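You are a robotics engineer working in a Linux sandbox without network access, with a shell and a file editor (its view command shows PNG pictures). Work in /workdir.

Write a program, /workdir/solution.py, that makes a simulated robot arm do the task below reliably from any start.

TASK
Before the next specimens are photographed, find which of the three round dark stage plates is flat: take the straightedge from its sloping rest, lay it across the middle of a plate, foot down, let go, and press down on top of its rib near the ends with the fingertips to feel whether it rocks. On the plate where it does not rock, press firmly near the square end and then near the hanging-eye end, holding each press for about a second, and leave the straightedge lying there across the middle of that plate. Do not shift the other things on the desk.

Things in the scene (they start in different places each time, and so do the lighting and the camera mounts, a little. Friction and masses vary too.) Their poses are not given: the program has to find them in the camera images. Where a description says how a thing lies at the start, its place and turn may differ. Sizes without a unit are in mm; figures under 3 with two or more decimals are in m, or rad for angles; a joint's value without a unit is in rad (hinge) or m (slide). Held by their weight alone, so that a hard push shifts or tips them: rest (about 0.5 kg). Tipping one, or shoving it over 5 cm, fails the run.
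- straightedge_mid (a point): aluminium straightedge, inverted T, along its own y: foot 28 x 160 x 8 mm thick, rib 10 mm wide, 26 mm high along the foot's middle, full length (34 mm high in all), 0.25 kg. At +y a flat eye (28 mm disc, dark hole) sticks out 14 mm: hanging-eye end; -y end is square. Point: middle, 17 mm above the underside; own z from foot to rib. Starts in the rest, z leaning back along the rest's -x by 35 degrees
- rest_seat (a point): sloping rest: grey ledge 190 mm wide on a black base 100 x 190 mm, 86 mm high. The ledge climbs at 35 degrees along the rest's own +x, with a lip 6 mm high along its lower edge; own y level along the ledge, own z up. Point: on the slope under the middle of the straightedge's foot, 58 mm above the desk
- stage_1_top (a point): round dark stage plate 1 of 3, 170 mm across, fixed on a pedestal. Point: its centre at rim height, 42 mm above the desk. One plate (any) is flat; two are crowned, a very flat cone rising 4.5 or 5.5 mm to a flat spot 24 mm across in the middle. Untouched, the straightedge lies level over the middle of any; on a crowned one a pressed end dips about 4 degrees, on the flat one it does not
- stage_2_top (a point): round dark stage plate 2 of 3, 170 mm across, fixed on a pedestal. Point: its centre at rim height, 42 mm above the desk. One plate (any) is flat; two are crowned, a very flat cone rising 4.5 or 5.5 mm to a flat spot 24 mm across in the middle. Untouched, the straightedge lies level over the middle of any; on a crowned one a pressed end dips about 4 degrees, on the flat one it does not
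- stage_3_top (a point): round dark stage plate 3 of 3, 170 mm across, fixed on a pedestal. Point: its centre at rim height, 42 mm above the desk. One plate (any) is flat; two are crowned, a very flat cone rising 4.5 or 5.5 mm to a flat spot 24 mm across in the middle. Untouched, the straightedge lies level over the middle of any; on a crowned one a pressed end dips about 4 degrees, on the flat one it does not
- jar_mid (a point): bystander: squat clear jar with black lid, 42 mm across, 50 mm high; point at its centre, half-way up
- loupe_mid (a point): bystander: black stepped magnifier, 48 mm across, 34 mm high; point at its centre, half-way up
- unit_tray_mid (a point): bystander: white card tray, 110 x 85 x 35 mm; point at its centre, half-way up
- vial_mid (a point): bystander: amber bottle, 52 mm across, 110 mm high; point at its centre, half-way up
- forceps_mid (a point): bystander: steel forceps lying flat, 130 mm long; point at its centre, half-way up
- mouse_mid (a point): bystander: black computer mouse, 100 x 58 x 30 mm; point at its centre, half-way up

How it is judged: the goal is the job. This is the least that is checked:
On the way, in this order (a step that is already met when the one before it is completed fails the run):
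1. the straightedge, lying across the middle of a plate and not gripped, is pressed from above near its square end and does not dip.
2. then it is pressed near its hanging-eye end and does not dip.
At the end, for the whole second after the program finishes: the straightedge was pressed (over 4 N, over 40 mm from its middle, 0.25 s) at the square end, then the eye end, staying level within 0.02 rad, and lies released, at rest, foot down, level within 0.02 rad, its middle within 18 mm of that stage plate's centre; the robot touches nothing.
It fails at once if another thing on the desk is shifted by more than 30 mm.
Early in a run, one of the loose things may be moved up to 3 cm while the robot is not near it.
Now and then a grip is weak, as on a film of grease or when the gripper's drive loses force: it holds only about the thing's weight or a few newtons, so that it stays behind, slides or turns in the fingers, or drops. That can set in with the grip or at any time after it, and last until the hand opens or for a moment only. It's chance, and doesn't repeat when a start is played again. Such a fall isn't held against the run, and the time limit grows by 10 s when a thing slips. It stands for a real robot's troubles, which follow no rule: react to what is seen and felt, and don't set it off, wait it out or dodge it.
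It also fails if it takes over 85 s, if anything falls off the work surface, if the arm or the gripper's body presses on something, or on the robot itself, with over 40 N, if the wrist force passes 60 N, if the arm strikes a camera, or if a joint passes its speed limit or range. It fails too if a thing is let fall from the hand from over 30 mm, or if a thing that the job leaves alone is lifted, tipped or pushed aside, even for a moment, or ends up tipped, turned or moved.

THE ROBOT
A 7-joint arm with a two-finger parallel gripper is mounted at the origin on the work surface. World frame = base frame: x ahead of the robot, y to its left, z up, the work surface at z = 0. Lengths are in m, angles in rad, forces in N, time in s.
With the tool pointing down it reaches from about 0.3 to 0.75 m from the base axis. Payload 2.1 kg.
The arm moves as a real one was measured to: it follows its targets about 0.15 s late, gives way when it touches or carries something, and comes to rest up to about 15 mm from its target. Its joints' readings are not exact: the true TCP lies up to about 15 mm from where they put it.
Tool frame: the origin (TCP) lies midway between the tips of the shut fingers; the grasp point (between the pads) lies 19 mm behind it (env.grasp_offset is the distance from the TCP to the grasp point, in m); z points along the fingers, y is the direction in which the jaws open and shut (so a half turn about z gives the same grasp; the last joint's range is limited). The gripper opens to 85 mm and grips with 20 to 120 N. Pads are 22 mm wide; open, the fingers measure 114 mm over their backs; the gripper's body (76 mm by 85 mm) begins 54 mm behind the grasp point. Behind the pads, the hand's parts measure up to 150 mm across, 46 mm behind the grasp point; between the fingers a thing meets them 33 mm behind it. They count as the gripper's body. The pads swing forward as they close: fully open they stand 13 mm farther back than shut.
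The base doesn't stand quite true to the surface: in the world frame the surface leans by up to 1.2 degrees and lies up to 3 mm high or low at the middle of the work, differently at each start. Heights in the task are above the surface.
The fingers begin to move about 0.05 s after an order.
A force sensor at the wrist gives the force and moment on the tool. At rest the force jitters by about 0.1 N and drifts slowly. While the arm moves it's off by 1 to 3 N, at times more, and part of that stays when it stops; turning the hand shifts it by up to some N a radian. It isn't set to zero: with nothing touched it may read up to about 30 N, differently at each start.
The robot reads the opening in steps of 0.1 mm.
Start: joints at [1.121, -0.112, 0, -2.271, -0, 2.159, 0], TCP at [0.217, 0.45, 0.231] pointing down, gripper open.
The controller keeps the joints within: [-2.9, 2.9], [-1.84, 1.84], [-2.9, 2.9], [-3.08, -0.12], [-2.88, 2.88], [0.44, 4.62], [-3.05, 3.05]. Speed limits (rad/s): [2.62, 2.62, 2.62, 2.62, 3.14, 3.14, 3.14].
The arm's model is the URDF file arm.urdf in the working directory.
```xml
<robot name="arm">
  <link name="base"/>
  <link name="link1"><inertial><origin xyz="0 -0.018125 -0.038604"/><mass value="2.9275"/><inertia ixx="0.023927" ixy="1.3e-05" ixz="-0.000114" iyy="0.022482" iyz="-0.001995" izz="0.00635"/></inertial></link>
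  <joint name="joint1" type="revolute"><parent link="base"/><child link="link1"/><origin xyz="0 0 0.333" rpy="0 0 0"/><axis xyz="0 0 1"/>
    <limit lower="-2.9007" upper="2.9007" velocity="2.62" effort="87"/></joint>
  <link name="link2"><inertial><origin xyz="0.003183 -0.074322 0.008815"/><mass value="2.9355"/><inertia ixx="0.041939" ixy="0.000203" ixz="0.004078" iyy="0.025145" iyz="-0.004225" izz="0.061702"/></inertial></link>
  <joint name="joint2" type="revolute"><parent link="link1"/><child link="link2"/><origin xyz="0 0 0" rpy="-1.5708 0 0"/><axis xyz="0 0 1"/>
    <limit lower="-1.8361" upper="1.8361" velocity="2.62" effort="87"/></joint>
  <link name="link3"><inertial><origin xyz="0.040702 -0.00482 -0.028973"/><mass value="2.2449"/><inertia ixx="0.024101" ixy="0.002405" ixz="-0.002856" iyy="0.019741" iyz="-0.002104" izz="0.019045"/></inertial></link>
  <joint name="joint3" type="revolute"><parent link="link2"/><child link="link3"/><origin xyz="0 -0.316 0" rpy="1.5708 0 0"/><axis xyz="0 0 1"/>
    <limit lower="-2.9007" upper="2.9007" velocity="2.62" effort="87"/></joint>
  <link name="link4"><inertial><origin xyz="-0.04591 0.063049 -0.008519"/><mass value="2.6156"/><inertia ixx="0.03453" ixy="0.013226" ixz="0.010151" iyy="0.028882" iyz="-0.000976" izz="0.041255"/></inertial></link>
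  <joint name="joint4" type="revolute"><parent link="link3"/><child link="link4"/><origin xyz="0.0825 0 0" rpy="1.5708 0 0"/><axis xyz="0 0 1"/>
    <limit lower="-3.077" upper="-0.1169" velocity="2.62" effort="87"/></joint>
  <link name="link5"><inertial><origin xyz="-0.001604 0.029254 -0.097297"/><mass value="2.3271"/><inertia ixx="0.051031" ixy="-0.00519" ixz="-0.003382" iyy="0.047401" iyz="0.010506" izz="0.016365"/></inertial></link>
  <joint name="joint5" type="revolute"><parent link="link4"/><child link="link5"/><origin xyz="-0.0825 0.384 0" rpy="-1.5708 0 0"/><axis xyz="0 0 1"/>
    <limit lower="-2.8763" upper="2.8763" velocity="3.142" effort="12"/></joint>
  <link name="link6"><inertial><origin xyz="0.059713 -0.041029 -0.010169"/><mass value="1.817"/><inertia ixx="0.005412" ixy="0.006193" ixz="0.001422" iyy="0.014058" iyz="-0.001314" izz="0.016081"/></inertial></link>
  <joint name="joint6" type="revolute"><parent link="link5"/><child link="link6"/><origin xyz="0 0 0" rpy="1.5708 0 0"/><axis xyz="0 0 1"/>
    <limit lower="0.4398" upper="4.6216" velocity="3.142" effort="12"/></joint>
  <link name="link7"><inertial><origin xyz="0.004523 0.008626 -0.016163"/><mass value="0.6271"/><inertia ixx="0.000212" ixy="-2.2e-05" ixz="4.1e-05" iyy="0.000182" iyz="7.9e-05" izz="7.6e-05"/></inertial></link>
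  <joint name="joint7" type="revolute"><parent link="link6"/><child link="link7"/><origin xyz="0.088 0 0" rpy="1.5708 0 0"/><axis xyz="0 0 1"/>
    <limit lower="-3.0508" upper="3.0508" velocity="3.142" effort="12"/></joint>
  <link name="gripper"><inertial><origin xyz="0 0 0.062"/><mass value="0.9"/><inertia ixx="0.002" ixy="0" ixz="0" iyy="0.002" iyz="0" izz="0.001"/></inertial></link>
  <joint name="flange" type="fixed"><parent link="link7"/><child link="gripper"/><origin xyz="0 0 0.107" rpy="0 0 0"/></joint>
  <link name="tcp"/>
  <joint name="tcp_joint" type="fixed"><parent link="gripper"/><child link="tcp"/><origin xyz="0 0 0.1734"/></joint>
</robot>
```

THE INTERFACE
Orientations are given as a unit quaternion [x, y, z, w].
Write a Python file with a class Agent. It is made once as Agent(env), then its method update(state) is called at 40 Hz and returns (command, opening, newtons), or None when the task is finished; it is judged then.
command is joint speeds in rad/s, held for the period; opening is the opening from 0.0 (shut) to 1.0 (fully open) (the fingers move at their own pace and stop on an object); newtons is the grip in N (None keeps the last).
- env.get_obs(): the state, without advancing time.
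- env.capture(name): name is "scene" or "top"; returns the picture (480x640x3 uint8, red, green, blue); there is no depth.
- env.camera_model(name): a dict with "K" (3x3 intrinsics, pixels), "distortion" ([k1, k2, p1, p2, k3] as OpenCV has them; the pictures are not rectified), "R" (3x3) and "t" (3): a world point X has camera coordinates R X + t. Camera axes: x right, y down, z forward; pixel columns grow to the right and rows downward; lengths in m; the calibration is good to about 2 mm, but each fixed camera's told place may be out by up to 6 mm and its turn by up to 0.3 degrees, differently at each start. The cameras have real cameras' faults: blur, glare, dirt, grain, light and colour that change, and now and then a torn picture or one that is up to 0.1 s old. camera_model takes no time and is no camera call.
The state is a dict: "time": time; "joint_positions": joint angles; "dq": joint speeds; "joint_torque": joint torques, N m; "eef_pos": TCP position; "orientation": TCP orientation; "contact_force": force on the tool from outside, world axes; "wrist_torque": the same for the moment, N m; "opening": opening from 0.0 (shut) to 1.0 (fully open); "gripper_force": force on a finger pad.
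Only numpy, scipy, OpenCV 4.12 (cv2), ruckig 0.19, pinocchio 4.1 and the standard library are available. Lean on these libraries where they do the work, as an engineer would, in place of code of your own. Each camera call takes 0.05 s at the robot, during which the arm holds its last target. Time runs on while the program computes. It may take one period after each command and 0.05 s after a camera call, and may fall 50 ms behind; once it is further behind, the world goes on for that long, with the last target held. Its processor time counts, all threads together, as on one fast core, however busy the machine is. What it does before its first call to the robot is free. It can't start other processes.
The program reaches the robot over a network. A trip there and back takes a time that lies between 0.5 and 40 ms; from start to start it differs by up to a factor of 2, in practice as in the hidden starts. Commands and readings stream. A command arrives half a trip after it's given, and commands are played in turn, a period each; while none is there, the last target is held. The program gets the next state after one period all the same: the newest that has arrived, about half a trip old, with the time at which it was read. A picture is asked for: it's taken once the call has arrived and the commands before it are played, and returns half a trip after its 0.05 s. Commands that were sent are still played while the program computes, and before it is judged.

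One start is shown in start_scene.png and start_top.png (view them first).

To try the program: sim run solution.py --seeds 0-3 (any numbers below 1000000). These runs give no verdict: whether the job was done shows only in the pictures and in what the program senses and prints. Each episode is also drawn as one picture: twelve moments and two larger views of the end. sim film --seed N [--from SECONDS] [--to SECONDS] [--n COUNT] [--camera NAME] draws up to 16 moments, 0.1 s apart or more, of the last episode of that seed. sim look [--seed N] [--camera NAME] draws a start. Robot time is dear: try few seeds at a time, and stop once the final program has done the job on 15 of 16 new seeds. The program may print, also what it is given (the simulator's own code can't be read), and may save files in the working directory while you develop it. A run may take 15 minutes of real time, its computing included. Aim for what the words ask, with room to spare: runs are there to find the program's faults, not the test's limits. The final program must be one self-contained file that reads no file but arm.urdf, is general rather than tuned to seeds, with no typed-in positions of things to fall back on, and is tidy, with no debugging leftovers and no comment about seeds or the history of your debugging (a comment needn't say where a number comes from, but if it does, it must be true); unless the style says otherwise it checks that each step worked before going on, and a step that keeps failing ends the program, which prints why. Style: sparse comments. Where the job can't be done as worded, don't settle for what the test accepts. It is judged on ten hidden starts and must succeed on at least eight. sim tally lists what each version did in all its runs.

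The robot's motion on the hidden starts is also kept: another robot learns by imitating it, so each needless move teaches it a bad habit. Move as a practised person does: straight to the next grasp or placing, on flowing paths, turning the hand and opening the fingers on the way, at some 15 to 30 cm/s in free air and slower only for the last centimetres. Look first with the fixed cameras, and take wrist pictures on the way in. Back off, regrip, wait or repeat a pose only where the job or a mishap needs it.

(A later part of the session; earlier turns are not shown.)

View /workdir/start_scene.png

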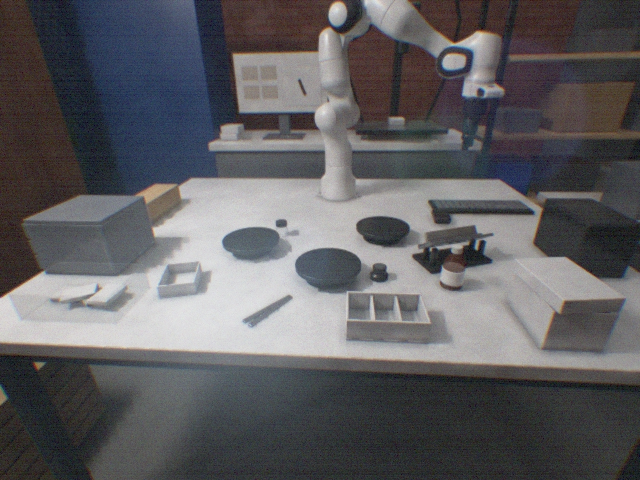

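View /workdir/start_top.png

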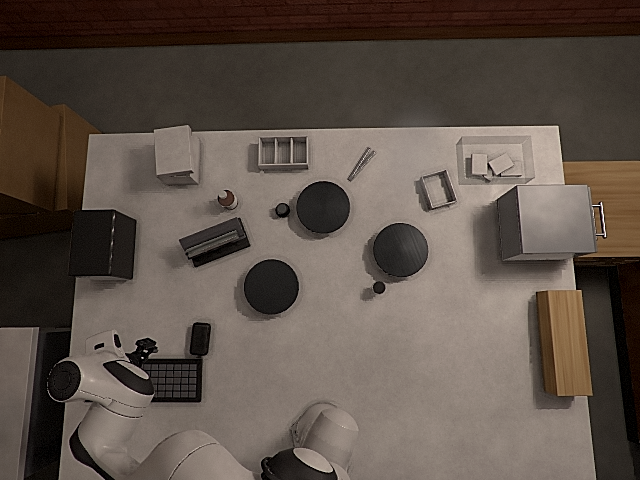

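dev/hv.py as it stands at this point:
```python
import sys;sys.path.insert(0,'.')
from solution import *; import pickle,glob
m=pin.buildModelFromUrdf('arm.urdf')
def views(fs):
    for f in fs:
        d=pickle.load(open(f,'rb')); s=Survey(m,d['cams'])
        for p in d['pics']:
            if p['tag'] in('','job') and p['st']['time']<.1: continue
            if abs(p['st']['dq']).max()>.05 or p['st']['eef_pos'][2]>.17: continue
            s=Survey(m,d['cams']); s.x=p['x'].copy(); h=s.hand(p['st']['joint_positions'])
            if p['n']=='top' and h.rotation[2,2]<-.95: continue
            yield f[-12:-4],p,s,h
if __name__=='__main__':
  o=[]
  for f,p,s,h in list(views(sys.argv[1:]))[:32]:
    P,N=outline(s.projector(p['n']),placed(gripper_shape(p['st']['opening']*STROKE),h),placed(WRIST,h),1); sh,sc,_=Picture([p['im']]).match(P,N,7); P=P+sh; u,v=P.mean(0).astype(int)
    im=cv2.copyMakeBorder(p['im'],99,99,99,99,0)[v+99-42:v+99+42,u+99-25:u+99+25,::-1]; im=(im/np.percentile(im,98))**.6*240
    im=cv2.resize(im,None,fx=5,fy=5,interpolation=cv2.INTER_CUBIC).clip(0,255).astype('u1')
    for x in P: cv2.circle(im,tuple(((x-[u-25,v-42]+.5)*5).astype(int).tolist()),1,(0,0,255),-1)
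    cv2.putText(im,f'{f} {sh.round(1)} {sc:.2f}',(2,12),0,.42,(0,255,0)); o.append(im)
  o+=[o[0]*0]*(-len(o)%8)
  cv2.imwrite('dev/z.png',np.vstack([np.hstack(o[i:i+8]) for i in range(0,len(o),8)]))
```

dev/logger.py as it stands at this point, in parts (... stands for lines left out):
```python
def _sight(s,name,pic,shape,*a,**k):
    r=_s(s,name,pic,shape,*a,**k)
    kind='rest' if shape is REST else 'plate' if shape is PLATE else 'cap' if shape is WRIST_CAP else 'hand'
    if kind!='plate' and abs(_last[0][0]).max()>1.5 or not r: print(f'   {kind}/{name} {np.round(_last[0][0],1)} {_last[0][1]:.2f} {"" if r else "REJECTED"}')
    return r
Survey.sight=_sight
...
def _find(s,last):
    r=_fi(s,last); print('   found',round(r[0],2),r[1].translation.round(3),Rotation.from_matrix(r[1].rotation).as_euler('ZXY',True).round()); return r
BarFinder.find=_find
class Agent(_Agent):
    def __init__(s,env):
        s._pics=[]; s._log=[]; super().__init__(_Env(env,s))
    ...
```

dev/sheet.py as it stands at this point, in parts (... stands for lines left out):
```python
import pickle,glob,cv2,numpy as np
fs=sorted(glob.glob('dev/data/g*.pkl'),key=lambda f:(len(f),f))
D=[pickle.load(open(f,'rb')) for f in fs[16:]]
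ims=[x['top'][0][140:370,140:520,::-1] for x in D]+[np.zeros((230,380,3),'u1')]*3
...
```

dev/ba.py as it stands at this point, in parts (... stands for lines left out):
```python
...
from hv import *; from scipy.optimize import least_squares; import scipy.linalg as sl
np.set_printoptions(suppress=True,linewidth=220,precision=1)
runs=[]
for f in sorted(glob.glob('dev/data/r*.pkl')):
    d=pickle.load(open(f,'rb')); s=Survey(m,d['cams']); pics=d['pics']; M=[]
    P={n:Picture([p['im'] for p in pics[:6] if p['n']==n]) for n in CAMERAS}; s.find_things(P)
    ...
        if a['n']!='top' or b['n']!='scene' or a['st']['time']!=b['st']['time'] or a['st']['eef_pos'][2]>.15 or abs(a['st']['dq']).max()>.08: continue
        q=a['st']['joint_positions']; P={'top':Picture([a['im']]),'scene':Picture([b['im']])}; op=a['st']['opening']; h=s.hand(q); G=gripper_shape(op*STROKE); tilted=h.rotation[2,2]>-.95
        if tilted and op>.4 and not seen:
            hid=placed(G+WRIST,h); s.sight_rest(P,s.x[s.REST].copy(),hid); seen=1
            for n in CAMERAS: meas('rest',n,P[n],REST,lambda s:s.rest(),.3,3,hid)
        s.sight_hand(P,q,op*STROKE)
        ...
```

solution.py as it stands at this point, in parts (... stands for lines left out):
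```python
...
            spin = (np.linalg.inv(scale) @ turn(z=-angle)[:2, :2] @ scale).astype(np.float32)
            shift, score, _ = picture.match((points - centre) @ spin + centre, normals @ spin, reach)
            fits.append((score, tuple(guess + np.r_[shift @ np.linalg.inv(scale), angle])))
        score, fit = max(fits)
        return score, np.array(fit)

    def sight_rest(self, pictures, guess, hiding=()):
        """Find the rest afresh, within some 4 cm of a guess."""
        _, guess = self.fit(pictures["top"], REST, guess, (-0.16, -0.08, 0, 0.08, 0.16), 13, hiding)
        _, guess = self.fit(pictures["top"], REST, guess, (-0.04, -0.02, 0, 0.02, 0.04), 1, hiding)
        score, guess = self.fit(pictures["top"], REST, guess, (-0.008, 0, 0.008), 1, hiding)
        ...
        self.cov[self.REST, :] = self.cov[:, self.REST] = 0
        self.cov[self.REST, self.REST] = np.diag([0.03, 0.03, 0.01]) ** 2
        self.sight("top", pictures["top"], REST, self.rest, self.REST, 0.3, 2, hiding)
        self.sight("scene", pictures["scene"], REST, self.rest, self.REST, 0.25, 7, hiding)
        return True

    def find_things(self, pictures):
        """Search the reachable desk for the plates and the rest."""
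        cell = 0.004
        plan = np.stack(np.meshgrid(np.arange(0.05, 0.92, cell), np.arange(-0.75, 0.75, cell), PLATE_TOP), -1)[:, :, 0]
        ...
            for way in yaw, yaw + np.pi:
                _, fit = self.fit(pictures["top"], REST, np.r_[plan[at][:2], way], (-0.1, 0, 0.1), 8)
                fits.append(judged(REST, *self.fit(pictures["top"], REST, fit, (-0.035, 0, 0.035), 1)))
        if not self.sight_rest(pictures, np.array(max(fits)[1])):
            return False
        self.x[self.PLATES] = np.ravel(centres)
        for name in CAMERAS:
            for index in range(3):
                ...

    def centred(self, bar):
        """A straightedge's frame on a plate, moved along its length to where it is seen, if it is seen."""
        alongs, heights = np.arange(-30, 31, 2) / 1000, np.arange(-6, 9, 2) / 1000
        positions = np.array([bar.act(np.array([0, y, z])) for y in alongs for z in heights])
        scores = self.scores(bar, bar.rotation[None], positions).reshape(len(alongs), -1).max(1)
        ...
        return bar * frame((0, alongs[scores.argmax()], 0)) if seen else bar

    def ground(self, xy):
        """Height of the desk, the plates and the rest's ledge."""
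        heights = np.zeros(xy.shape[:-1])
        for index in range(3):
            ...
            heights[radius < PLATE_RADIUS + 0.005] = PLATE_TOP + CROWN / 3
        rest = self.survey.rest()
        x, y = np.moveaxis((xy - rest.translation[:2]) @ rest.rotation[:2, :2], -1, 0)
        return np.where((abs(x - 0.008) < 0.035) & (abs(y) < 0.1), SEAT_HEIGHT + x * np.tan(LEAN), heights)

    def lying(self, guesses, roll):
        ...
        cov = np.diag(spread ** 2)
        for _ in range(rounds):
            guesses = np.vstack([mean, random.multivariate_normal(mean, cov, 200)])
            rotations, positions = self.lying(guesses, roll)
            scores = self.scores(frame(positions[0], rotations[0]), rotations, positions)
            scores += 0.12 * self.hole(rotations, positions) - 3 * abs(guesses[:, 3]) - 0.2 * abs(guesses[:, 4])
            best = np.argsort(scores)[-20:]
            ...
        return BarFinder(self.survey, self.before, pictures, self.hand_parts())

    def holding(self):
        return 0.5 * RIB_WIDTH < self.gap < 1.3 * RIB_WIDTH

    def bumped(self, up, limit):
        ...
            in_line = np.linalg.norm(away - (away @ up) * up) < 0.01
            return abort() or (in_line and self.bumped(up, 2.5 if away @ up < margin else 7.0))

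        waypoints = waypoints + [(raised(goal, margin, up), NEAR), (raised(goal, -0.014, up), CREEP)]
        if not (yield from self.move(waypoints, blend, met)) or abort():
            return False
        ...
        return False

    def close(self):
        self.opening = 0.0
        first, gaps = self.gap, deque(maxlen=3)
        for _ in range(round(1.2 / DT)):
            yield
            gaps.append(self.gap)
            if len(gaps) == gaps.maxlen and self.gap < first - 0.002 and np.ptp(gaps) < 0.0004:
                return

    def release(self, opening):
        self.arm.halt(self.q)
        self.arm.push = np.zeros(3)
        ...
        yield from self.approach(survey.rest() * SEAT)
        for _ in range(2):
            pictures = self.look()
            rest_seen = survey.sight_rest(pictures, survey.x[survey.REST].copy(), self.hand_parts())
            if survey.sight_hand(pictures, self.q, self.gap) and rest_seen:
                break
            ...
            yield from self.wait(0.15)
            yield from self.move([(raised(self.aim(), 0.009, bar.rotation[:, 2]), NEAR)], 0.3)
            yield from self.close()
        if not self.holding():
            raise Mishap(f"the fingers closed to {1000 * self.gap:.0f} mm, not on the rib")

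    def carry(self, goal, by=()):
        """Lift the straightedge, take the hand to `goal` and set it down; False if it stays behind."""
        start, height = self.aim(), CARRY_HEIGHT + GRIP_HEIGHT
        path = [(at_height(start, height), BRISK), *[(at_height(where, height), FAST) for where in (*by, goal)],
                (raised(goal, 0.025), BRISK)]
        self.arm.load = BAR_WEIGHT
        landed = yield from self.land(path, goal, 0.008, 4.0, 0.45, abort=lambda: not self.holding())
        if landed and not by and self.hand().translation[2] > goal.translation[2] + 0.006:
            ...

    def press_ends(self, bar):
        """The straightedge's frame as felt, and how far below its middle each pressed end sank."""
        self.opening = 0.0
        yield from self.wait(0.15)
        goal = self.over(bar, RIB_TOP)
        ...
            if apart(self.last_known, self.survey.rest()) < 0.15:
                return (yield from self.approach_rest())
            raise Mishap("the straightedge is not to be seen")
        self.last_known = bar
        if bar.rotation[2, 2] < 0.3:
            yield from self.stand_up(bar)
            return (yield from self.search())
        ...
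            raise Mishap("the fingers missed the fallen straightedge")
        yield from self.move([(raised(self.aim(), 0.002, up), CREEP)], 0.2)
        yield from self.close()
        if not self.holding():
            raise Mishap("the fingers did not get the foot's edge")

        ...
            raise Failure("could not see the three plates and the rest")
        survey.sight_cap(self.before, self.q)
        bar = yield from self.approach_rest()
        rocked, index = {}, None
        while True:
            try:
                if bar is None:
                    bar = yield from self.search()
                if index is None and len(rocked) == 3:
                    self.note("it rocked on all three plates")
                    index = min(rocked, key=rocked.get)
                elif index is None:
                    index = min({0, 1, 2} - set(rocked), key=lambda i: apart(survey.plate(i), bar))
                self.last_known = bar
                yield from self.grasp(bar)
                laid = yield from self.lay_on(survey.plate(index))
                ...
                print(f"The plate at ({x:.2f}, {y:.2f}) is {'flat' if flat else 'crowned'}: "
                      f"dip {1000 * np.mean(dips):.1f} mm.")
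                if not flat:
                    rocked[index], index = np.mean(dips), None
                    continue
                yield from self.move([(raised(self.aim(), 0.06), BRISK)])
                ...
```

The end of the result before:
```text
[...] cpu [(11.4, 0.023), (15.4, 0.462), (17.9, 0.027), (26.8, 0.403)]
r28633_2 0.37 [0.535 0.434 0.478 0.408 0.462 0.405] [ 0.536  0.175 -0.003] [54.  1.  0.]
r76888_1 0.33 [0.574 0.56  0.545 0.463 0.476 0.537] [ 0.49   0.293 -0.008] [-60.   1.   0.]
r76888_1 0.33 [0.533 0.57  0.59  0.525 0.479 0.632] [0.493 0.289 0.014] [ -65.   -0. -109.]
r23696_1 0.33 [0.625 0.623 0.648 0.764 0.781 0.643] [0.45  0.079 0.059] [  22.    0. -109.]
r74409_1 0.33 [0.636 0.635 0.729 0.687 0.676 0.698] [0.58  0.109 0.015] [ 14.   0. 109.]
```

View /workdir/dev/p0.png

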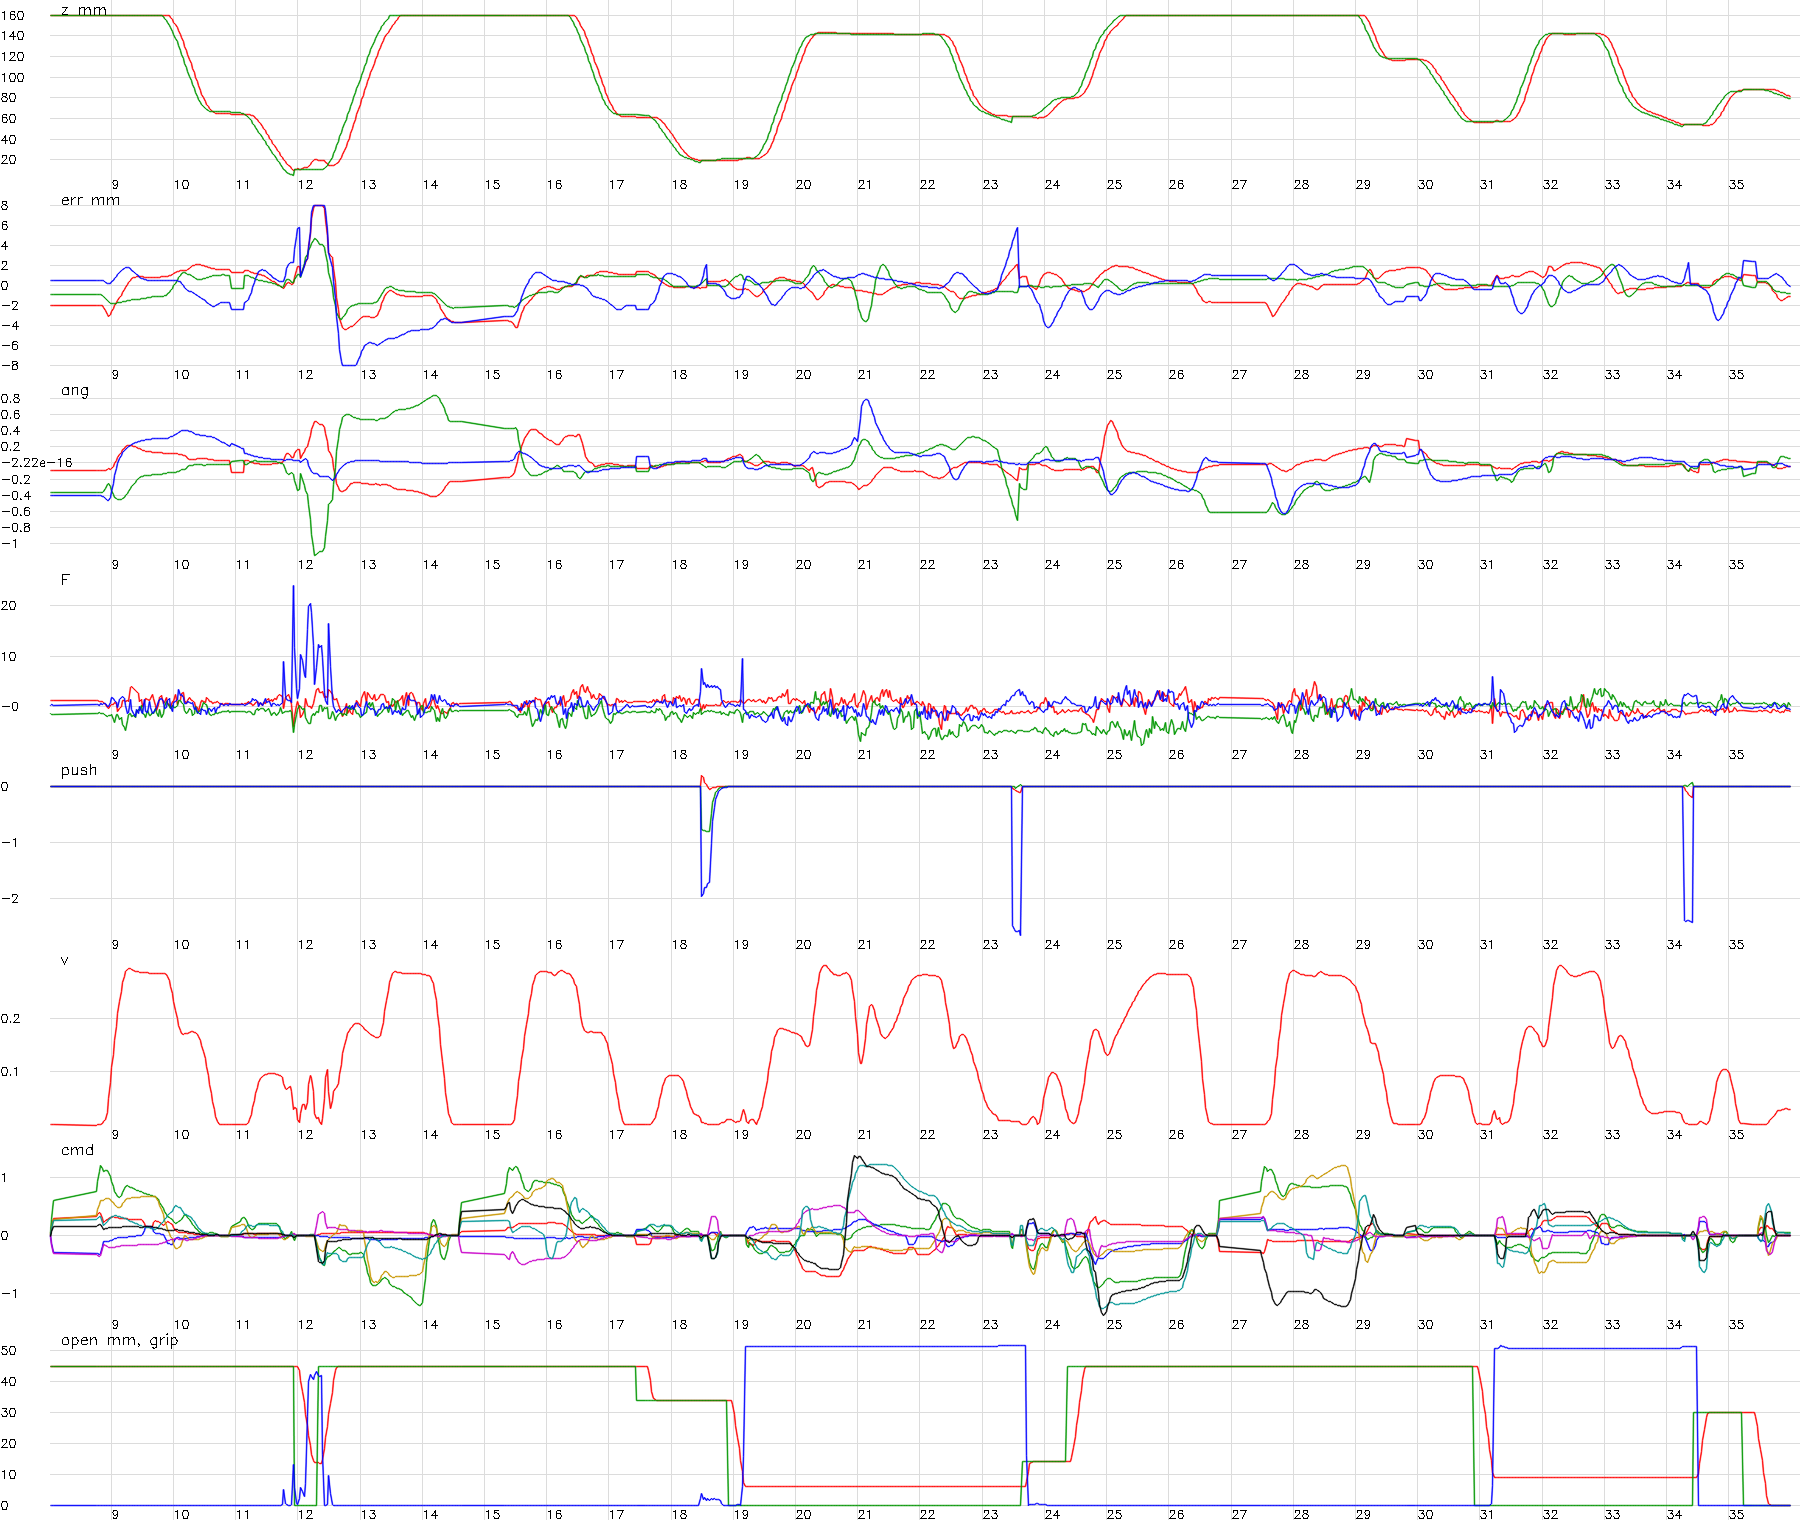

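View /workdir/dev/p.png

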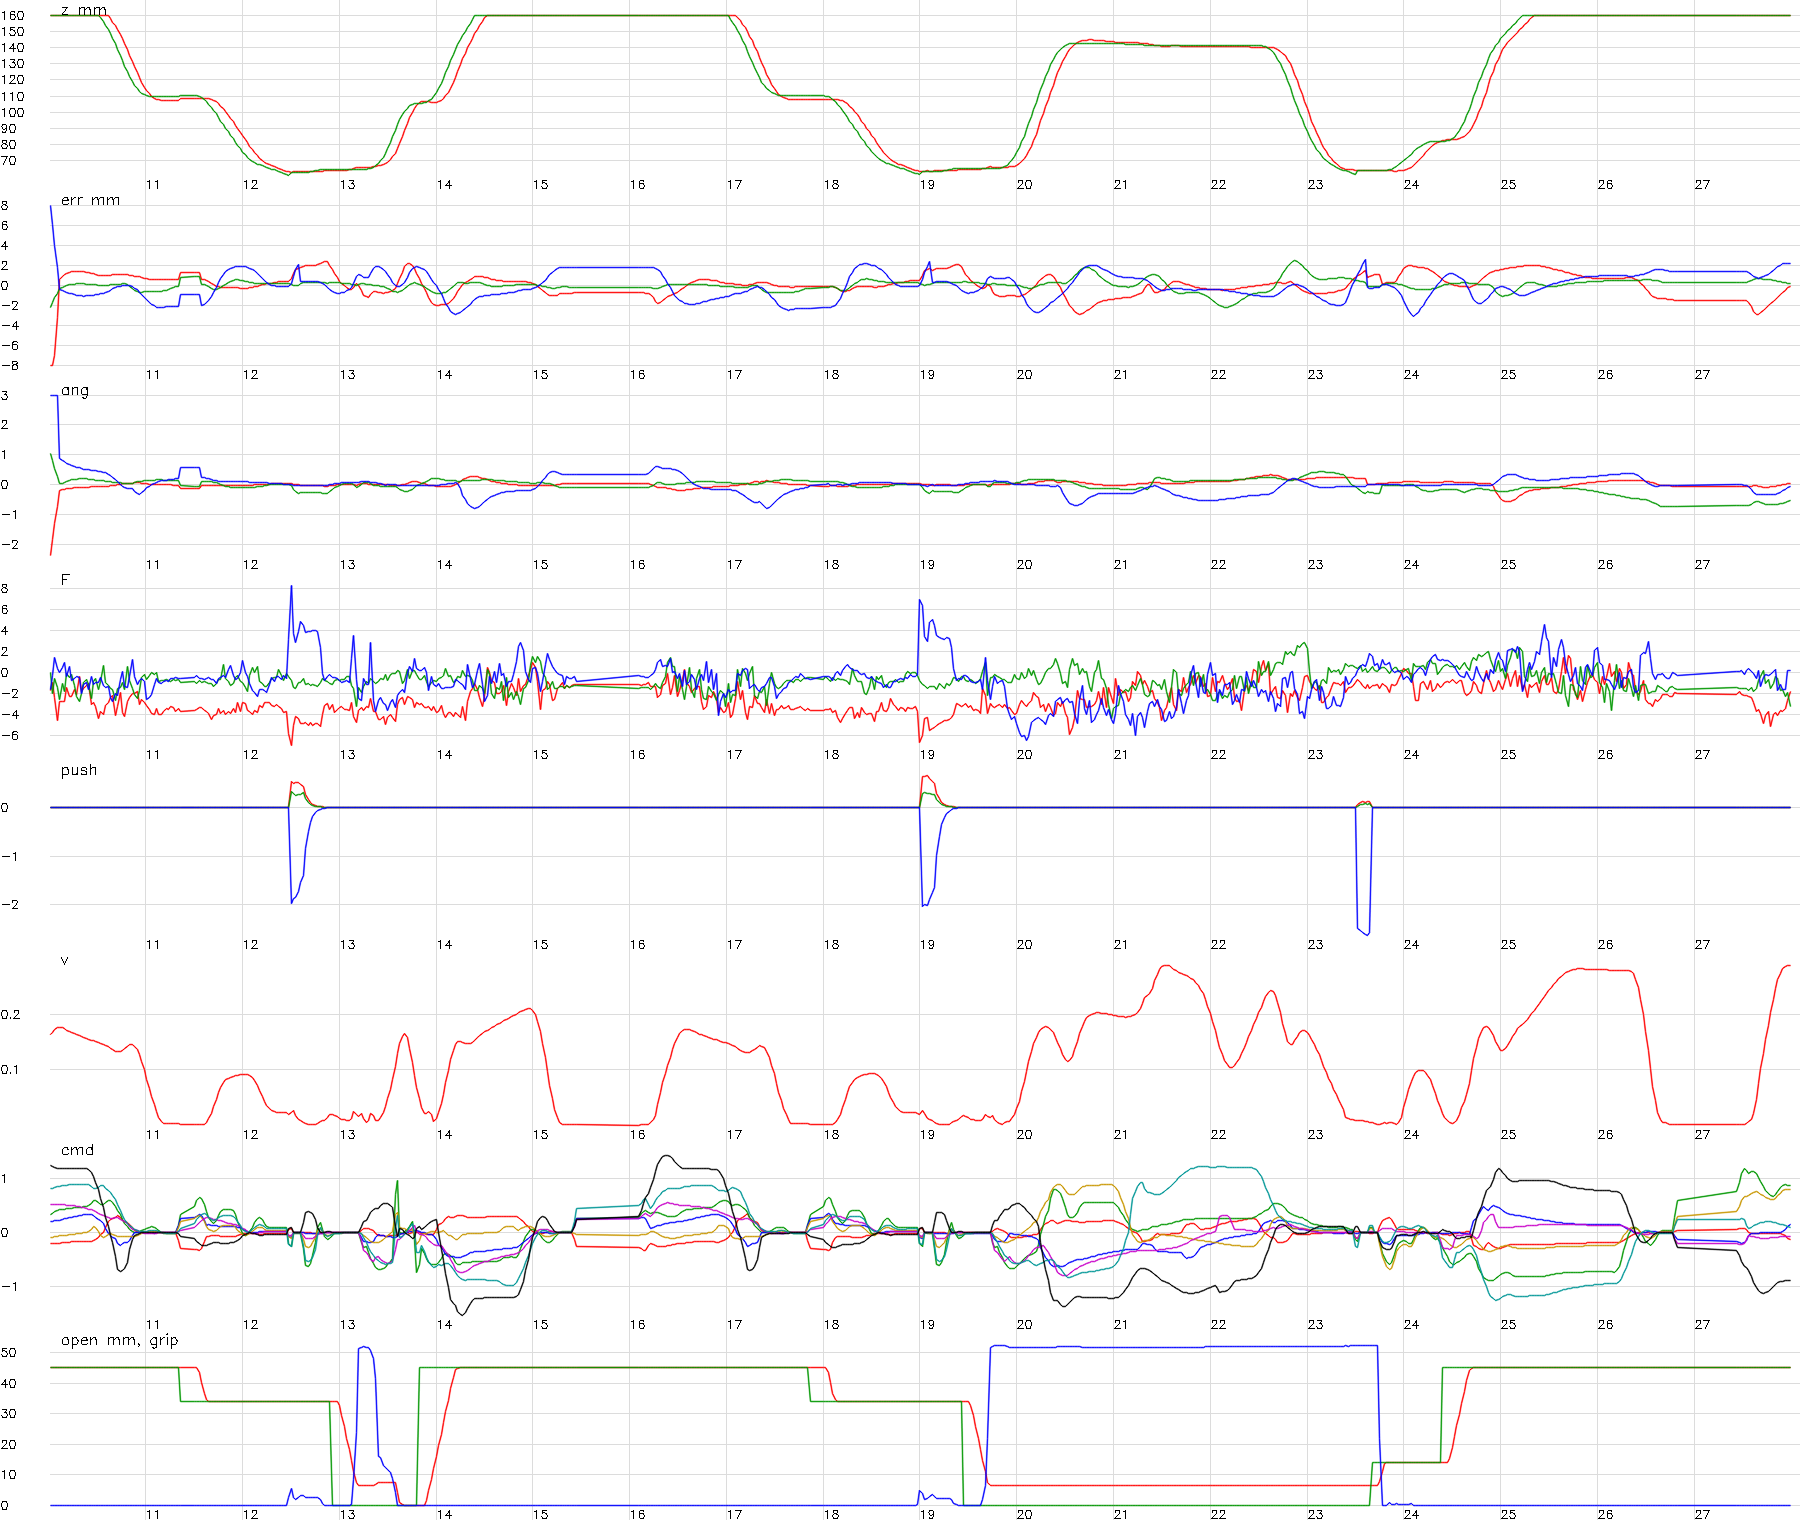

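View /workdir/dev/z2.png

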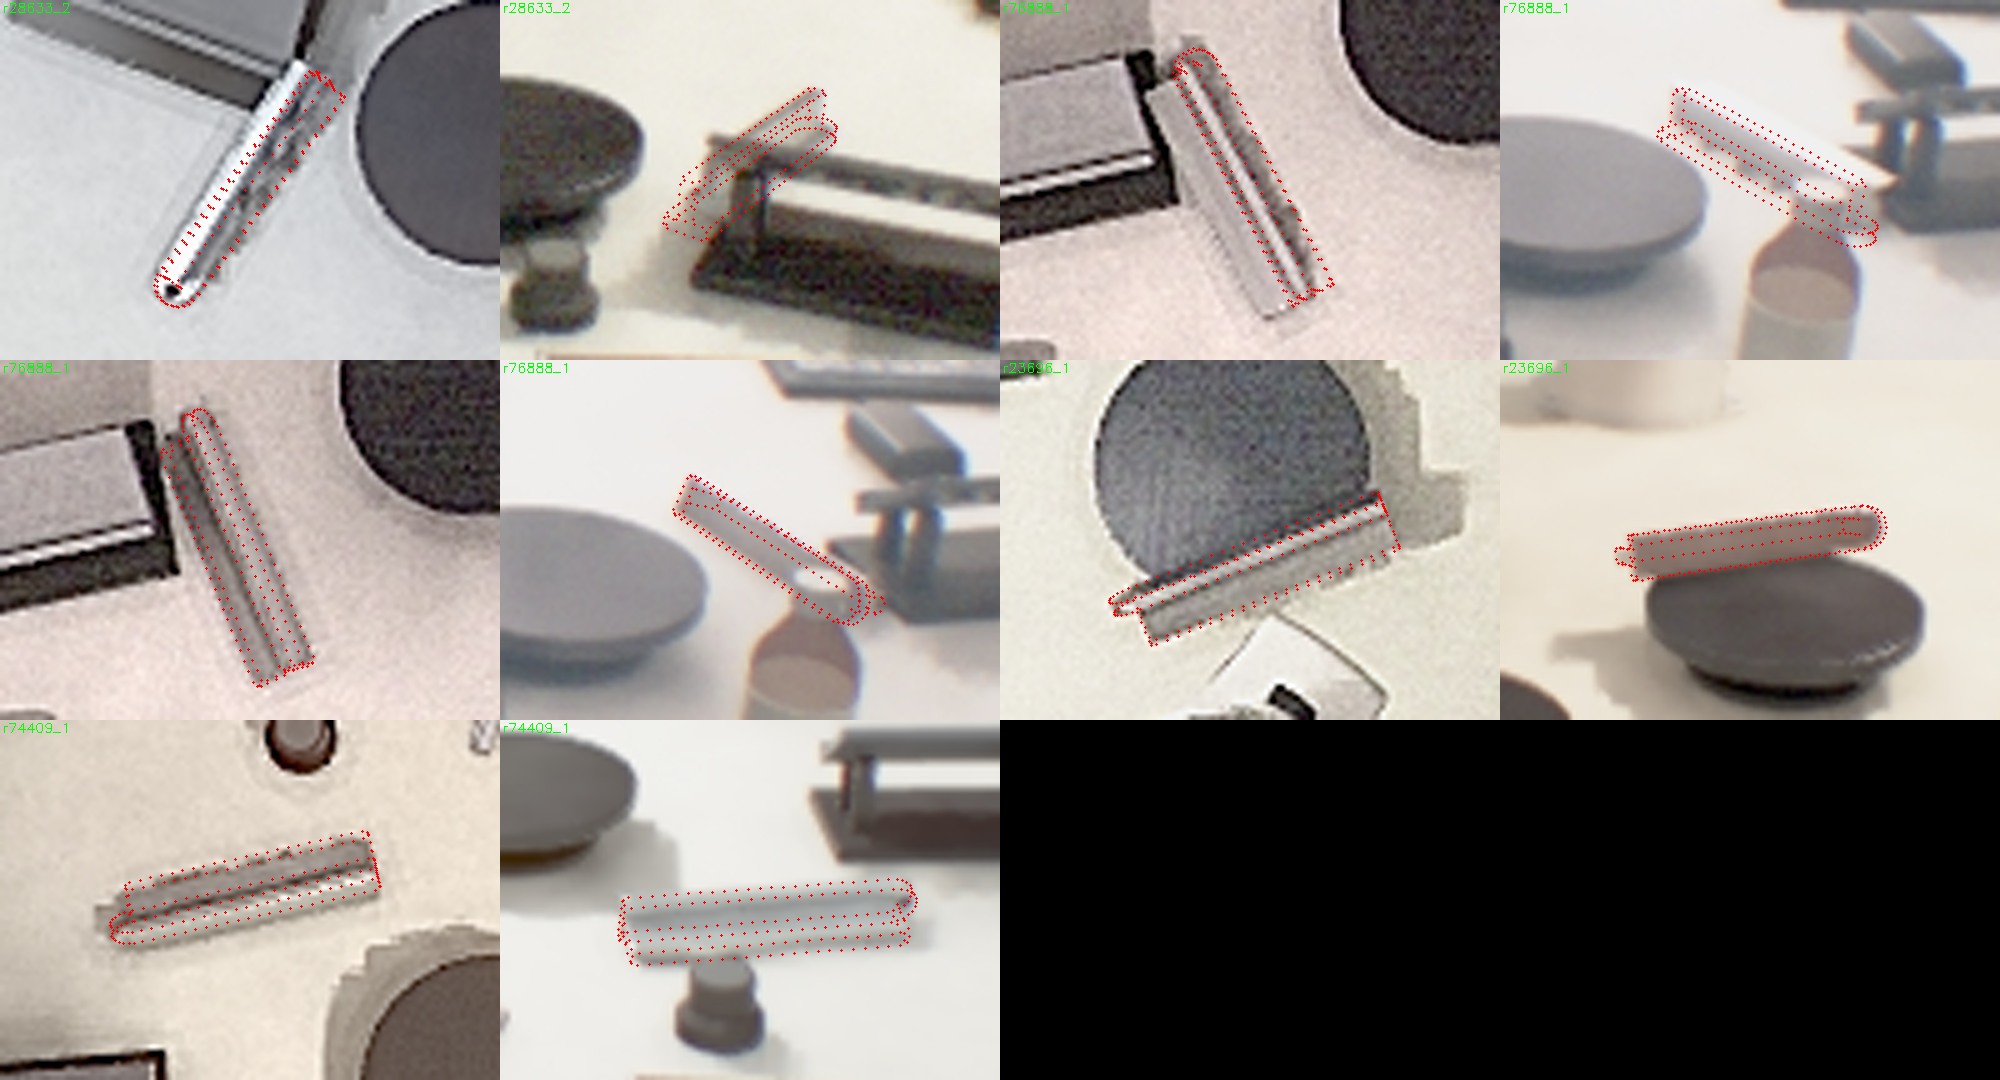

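```bash
cd /workdir; python3 - <<'E'
s=open('solution.py').read()
def rep(a,b):
    global s
    assert a in s,a; s=s.replace(a,b)
def cut(a,b,new):
    global s
    i=s.index(a); j=s.index(b,i) if b else len(s); s=s[:i]+new+s[j:]
rep('''        return np.where((abs(x - 0.008) < 0.035) & (abs(y) < 0.1), SEAT_HEIGHT + x * np.tan(LEAN), heights)''','''        heights[(abs(x - 0.008) < 0.055) & (abs(y) < 0.1)] = 0.01
        return np.where((abs(x - 0.008) < 0.03) & (abs(y) < 0.095), SEAT_HEIGHT + x * np.tan(LEAN), heights)''')
rep("the plates and the rest's ledge","the plates and the rest")
rep('''            rotations, positions = self.lying(guesses, roll)
''','''            guesses[:, 3] = np.maximum(guesses[:, 3], -0.002)
            rotations, positions = self.lying(guesses, roll)
''')
rep('np.arange(-30, 31, 2) / 1000','np.arange(-36, 37, 2) / 1000')
rep('return 0.5 * RIB_WIDTH < self.gap','return 0.4 * RIB_WIDTH < self.gap')
rep('''        if not self.holding():
            raise Mishap(f"the fingers closed''','''        if not self.holding() or self.gap < 0.75 * RIB_WIDTH:
            raise Mishap(f"the fingers closed''')
rep('raised(goal, -0.014, up)','raised(goal, -0.02, up)')
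rep('''        self.opening = 0.0
        first, gaps''','''        """Shut the fingers, letting the hand be drawn to what they meet."""
        self.opening, self.arm.touching = 0.0, True
        first, gaps''')
rep('''np.ptp(gaps) < 0.0004:
                return
''','''np.ptp(gaps) < 0.0004:
                break
        self.arm.halt(self.q)
''')
rep('''        path = [(at_height(start, height), BRISK), *[(at_height(where, height), FAST) for where in (*by, goal)],
                (raised(goal, 0.025), BRISK)]
''','''        if apart(start, goal) < PLATE_RADIUS and not by:
            height = max(start.translation[2], goal.translation[2]) + 0.03
        path = [(at_height(start, height), BRISK), *[(at_height(where, height), FAST) for where in (*by, goal)],
                (raised(goal, 0.025), BRISK)]
''')
rep('''        """Find the rest afresh, within some 4 cm of a guess."""''','''        """Find the rest afresh, within some 4 cm of a guess; True if both cameras agree on it."""''')
rep('''        self.sight("scene", pictures["scene"], REST, self.rest, self.REST, 0.25, 7, hiding)
        return True
''','''        return self.sight("scene", pictures["scene"], REST, self.rest, self.REST, 0.25, 7, hiding)
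''')
rep('''        if not self.sight_rest(pictures, np.array(max(fits)[1])):
            return False
''','''        score, fit = max(fits)
        if score < 0.8:
            return False
        self.x[self.REST] = fit
        self.sight_rest(pictures)
''')
rep('def sight_rest(self, pictures, guess, hiding=()):','def sight_rest(self, pictures, hiding=()):')
rep('within some 4 cm of a guess; True','within some 4 cm of where it was; True')
rep('REST, guess, (-0.16, -0.08, 0, 0.08, 0.16), 13, hiding)','REST, self.x[self.REST], (-0.16, -0.08, 0, 0.08, 0.16), 13, hiding)')
rep('survey.sight_rest(pictures, survey.x[survey.REST].copy(), self.hand_parts())','survey.sight_rest(pictures, self.hand_parts())')
rep('rocked, index = {}, None','rocked = {}')
cut('                if index is None and len','                self.last_known = bar\n','''                if len(rocked) == 3:
                    self.note("it rocked on all three plates")
                    del rocked[min(rocked, key=rocked.get)]
                index = min({0, 1, 2} - set(rocked), key=lambda i: apart(survey.plate(i), bar))
''')
rep('rocked[index], index = np.mean(dips), None','rocked[index] = np.mean(dips)')
open('solution.py','w').write(s)
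l=open('dev/logger.py').read().replace("class Agent(_Agent):","""_sr=Survey.sight_rest
def _rest(s,p,h=()):
    a=s.x[s.REST].copy(); r=_sr(s,p,h); d=s.x[s.REST]-a
    if len(h) and np.hypot(*d[:2])>.003: print('   REST MOVED',np.round(d*1e3))
    return r
Survey.sight_rest=_rest
class Agent(_Agent):""").replace("abs(_last[0][0]).max()>1.5","kind!='rest' and abs(_last[0][0]).max()>2.9")
open('dev/logger.py','w').write(l)
E
sed -i 's/s.sight_rest(P,s.x\[s.REST\].copy(),hid)/s.sight_rest(P,hid)/' dev/ba.py
cat > dev/t17.py <<'E'
import sys;sys.path[:0]=['.','dev']
from hv import *
np.set_printoptions(suppress=True,linewidth=220,precision=1)
n=0;bad=[]
for f in sorted(glob.glob('dev/data/g*.pkl')):
    d=pickle.load(open(f,'rb'))
    for c in CAMERAS:
        G=[cv2.cvtColor(i,7).astype('f4') for i in d[c]]; md=np.median(G,0)
        for g in G:
            n+=1; sh=[cv2.phaseCorrelate(md[a:a+40].astype('f8'),g[a:a+40].astype('f8'))[0][0] for a in range(120,400,40)]
            if np.abs(sh).max()>.7: bad.append(1); print(f[-10:],c,np.array(sh))
print(n,len(bad))
rng=np.random.default_rng(0)
for f in sorted(glob.glob('dev/data/r*.pkl')):
    d=pickle.load(open(f,'rb')); a,b=d['pics'][6:8]; P={'top':Picture([a['im']]),'scene':Picture([b['im']])}; R=[]
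    for k in range(9):
        s=Survey(m,d['cams']); s.x=a['x'].copy(); t=k*.785; s.x[28:]+=np.array([.03*np.cos(t),.03*np.sin(t),rng.uniform(-.17,.17)])*(k>0)
        ok=s.sight_rest(P,placed(gripper_shape(.045)+WRIST,s.hand(a['st']['joint_positions']))); R.append([*(s.x[28:]*1e3),ok])
    R=np.array(R); print(f[-12:-4],abs(R[1:,:3]-R[0,:3]).max(0),R[:,3].sum())
E
OMP_NUM_THREADS=1 python3 dev/t17.py;  OMP_NUM_THREADS=1 python3 dev/dv.py r28633_2 r76888_1 r76888_0 r28633_1
```

```text
288 0
r02692_0 [0.5 0.4 6.5] 9.0
r04585_0 [0.3 0.2 5.5] 9.0
r10778_0 [0.3 0.3 7.5] 9.0
r23696_0 [0.5 0.2 4.1] 9.0
r23696_1 [0.4 0.3 4.8] 9.0
r28633_0 [0.6 0.3 2.4] 9.0
r28633_1 [0.5 0.5 5.5] 9.0
r28633_2 [0.5 0.2 5.9] 9.0
r30560_0 [0.4 0.4 3.4] 9.0
r40115_0 [0.4 0.2 3.8] 9.0
r51032_0 [0.5 0.3 3.6] 9.0
r51032_1 [0.4 0.3 7.5] 9.0
r61244_0 [0.4 0.5 4.6] 9.0
r74409_0 [0.3 0.3 4. ] 9.0
r74409_1 [0.7 0.3 9.3] 9.0
r76888_0 [0.4 0.3 4.2] 9.0
r76888_1 [0.4 0.4 4.7] 9.0
r82853_0 [0.6 0.3 8. ] 9.0
r99906_0 [0.3 0.3 6.3] 9.0
r28633_2 0.35 [0.534 0.431 0.479 0.407 0.463 0.406] [ 0.536  0.174 -0.001] [54. -1.  0.]
r76888_1 0.33 [0.549 0.537 0.515 0.464 0.481 0.525] [ 0.49   0.292 -0.002] [-60.  -1.   0.]
r76888_1 0.33 [0.53  0.567 0.589 0.526 0.479 0.632] [0.494 0.289 0.014] [ -64.    0. -109.]
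r76888_0 0.33 [0.601 0.581 0.559 0.6   0.548 0.603] [0.493 0.255 0.016] [ -41.    0. -109.]
r28633_1 0.33 [0.506 0.425 0.442 0.373 0.431 0.377] [ 0.539  0.183 -0.   ] [46. -0. -0.]
```

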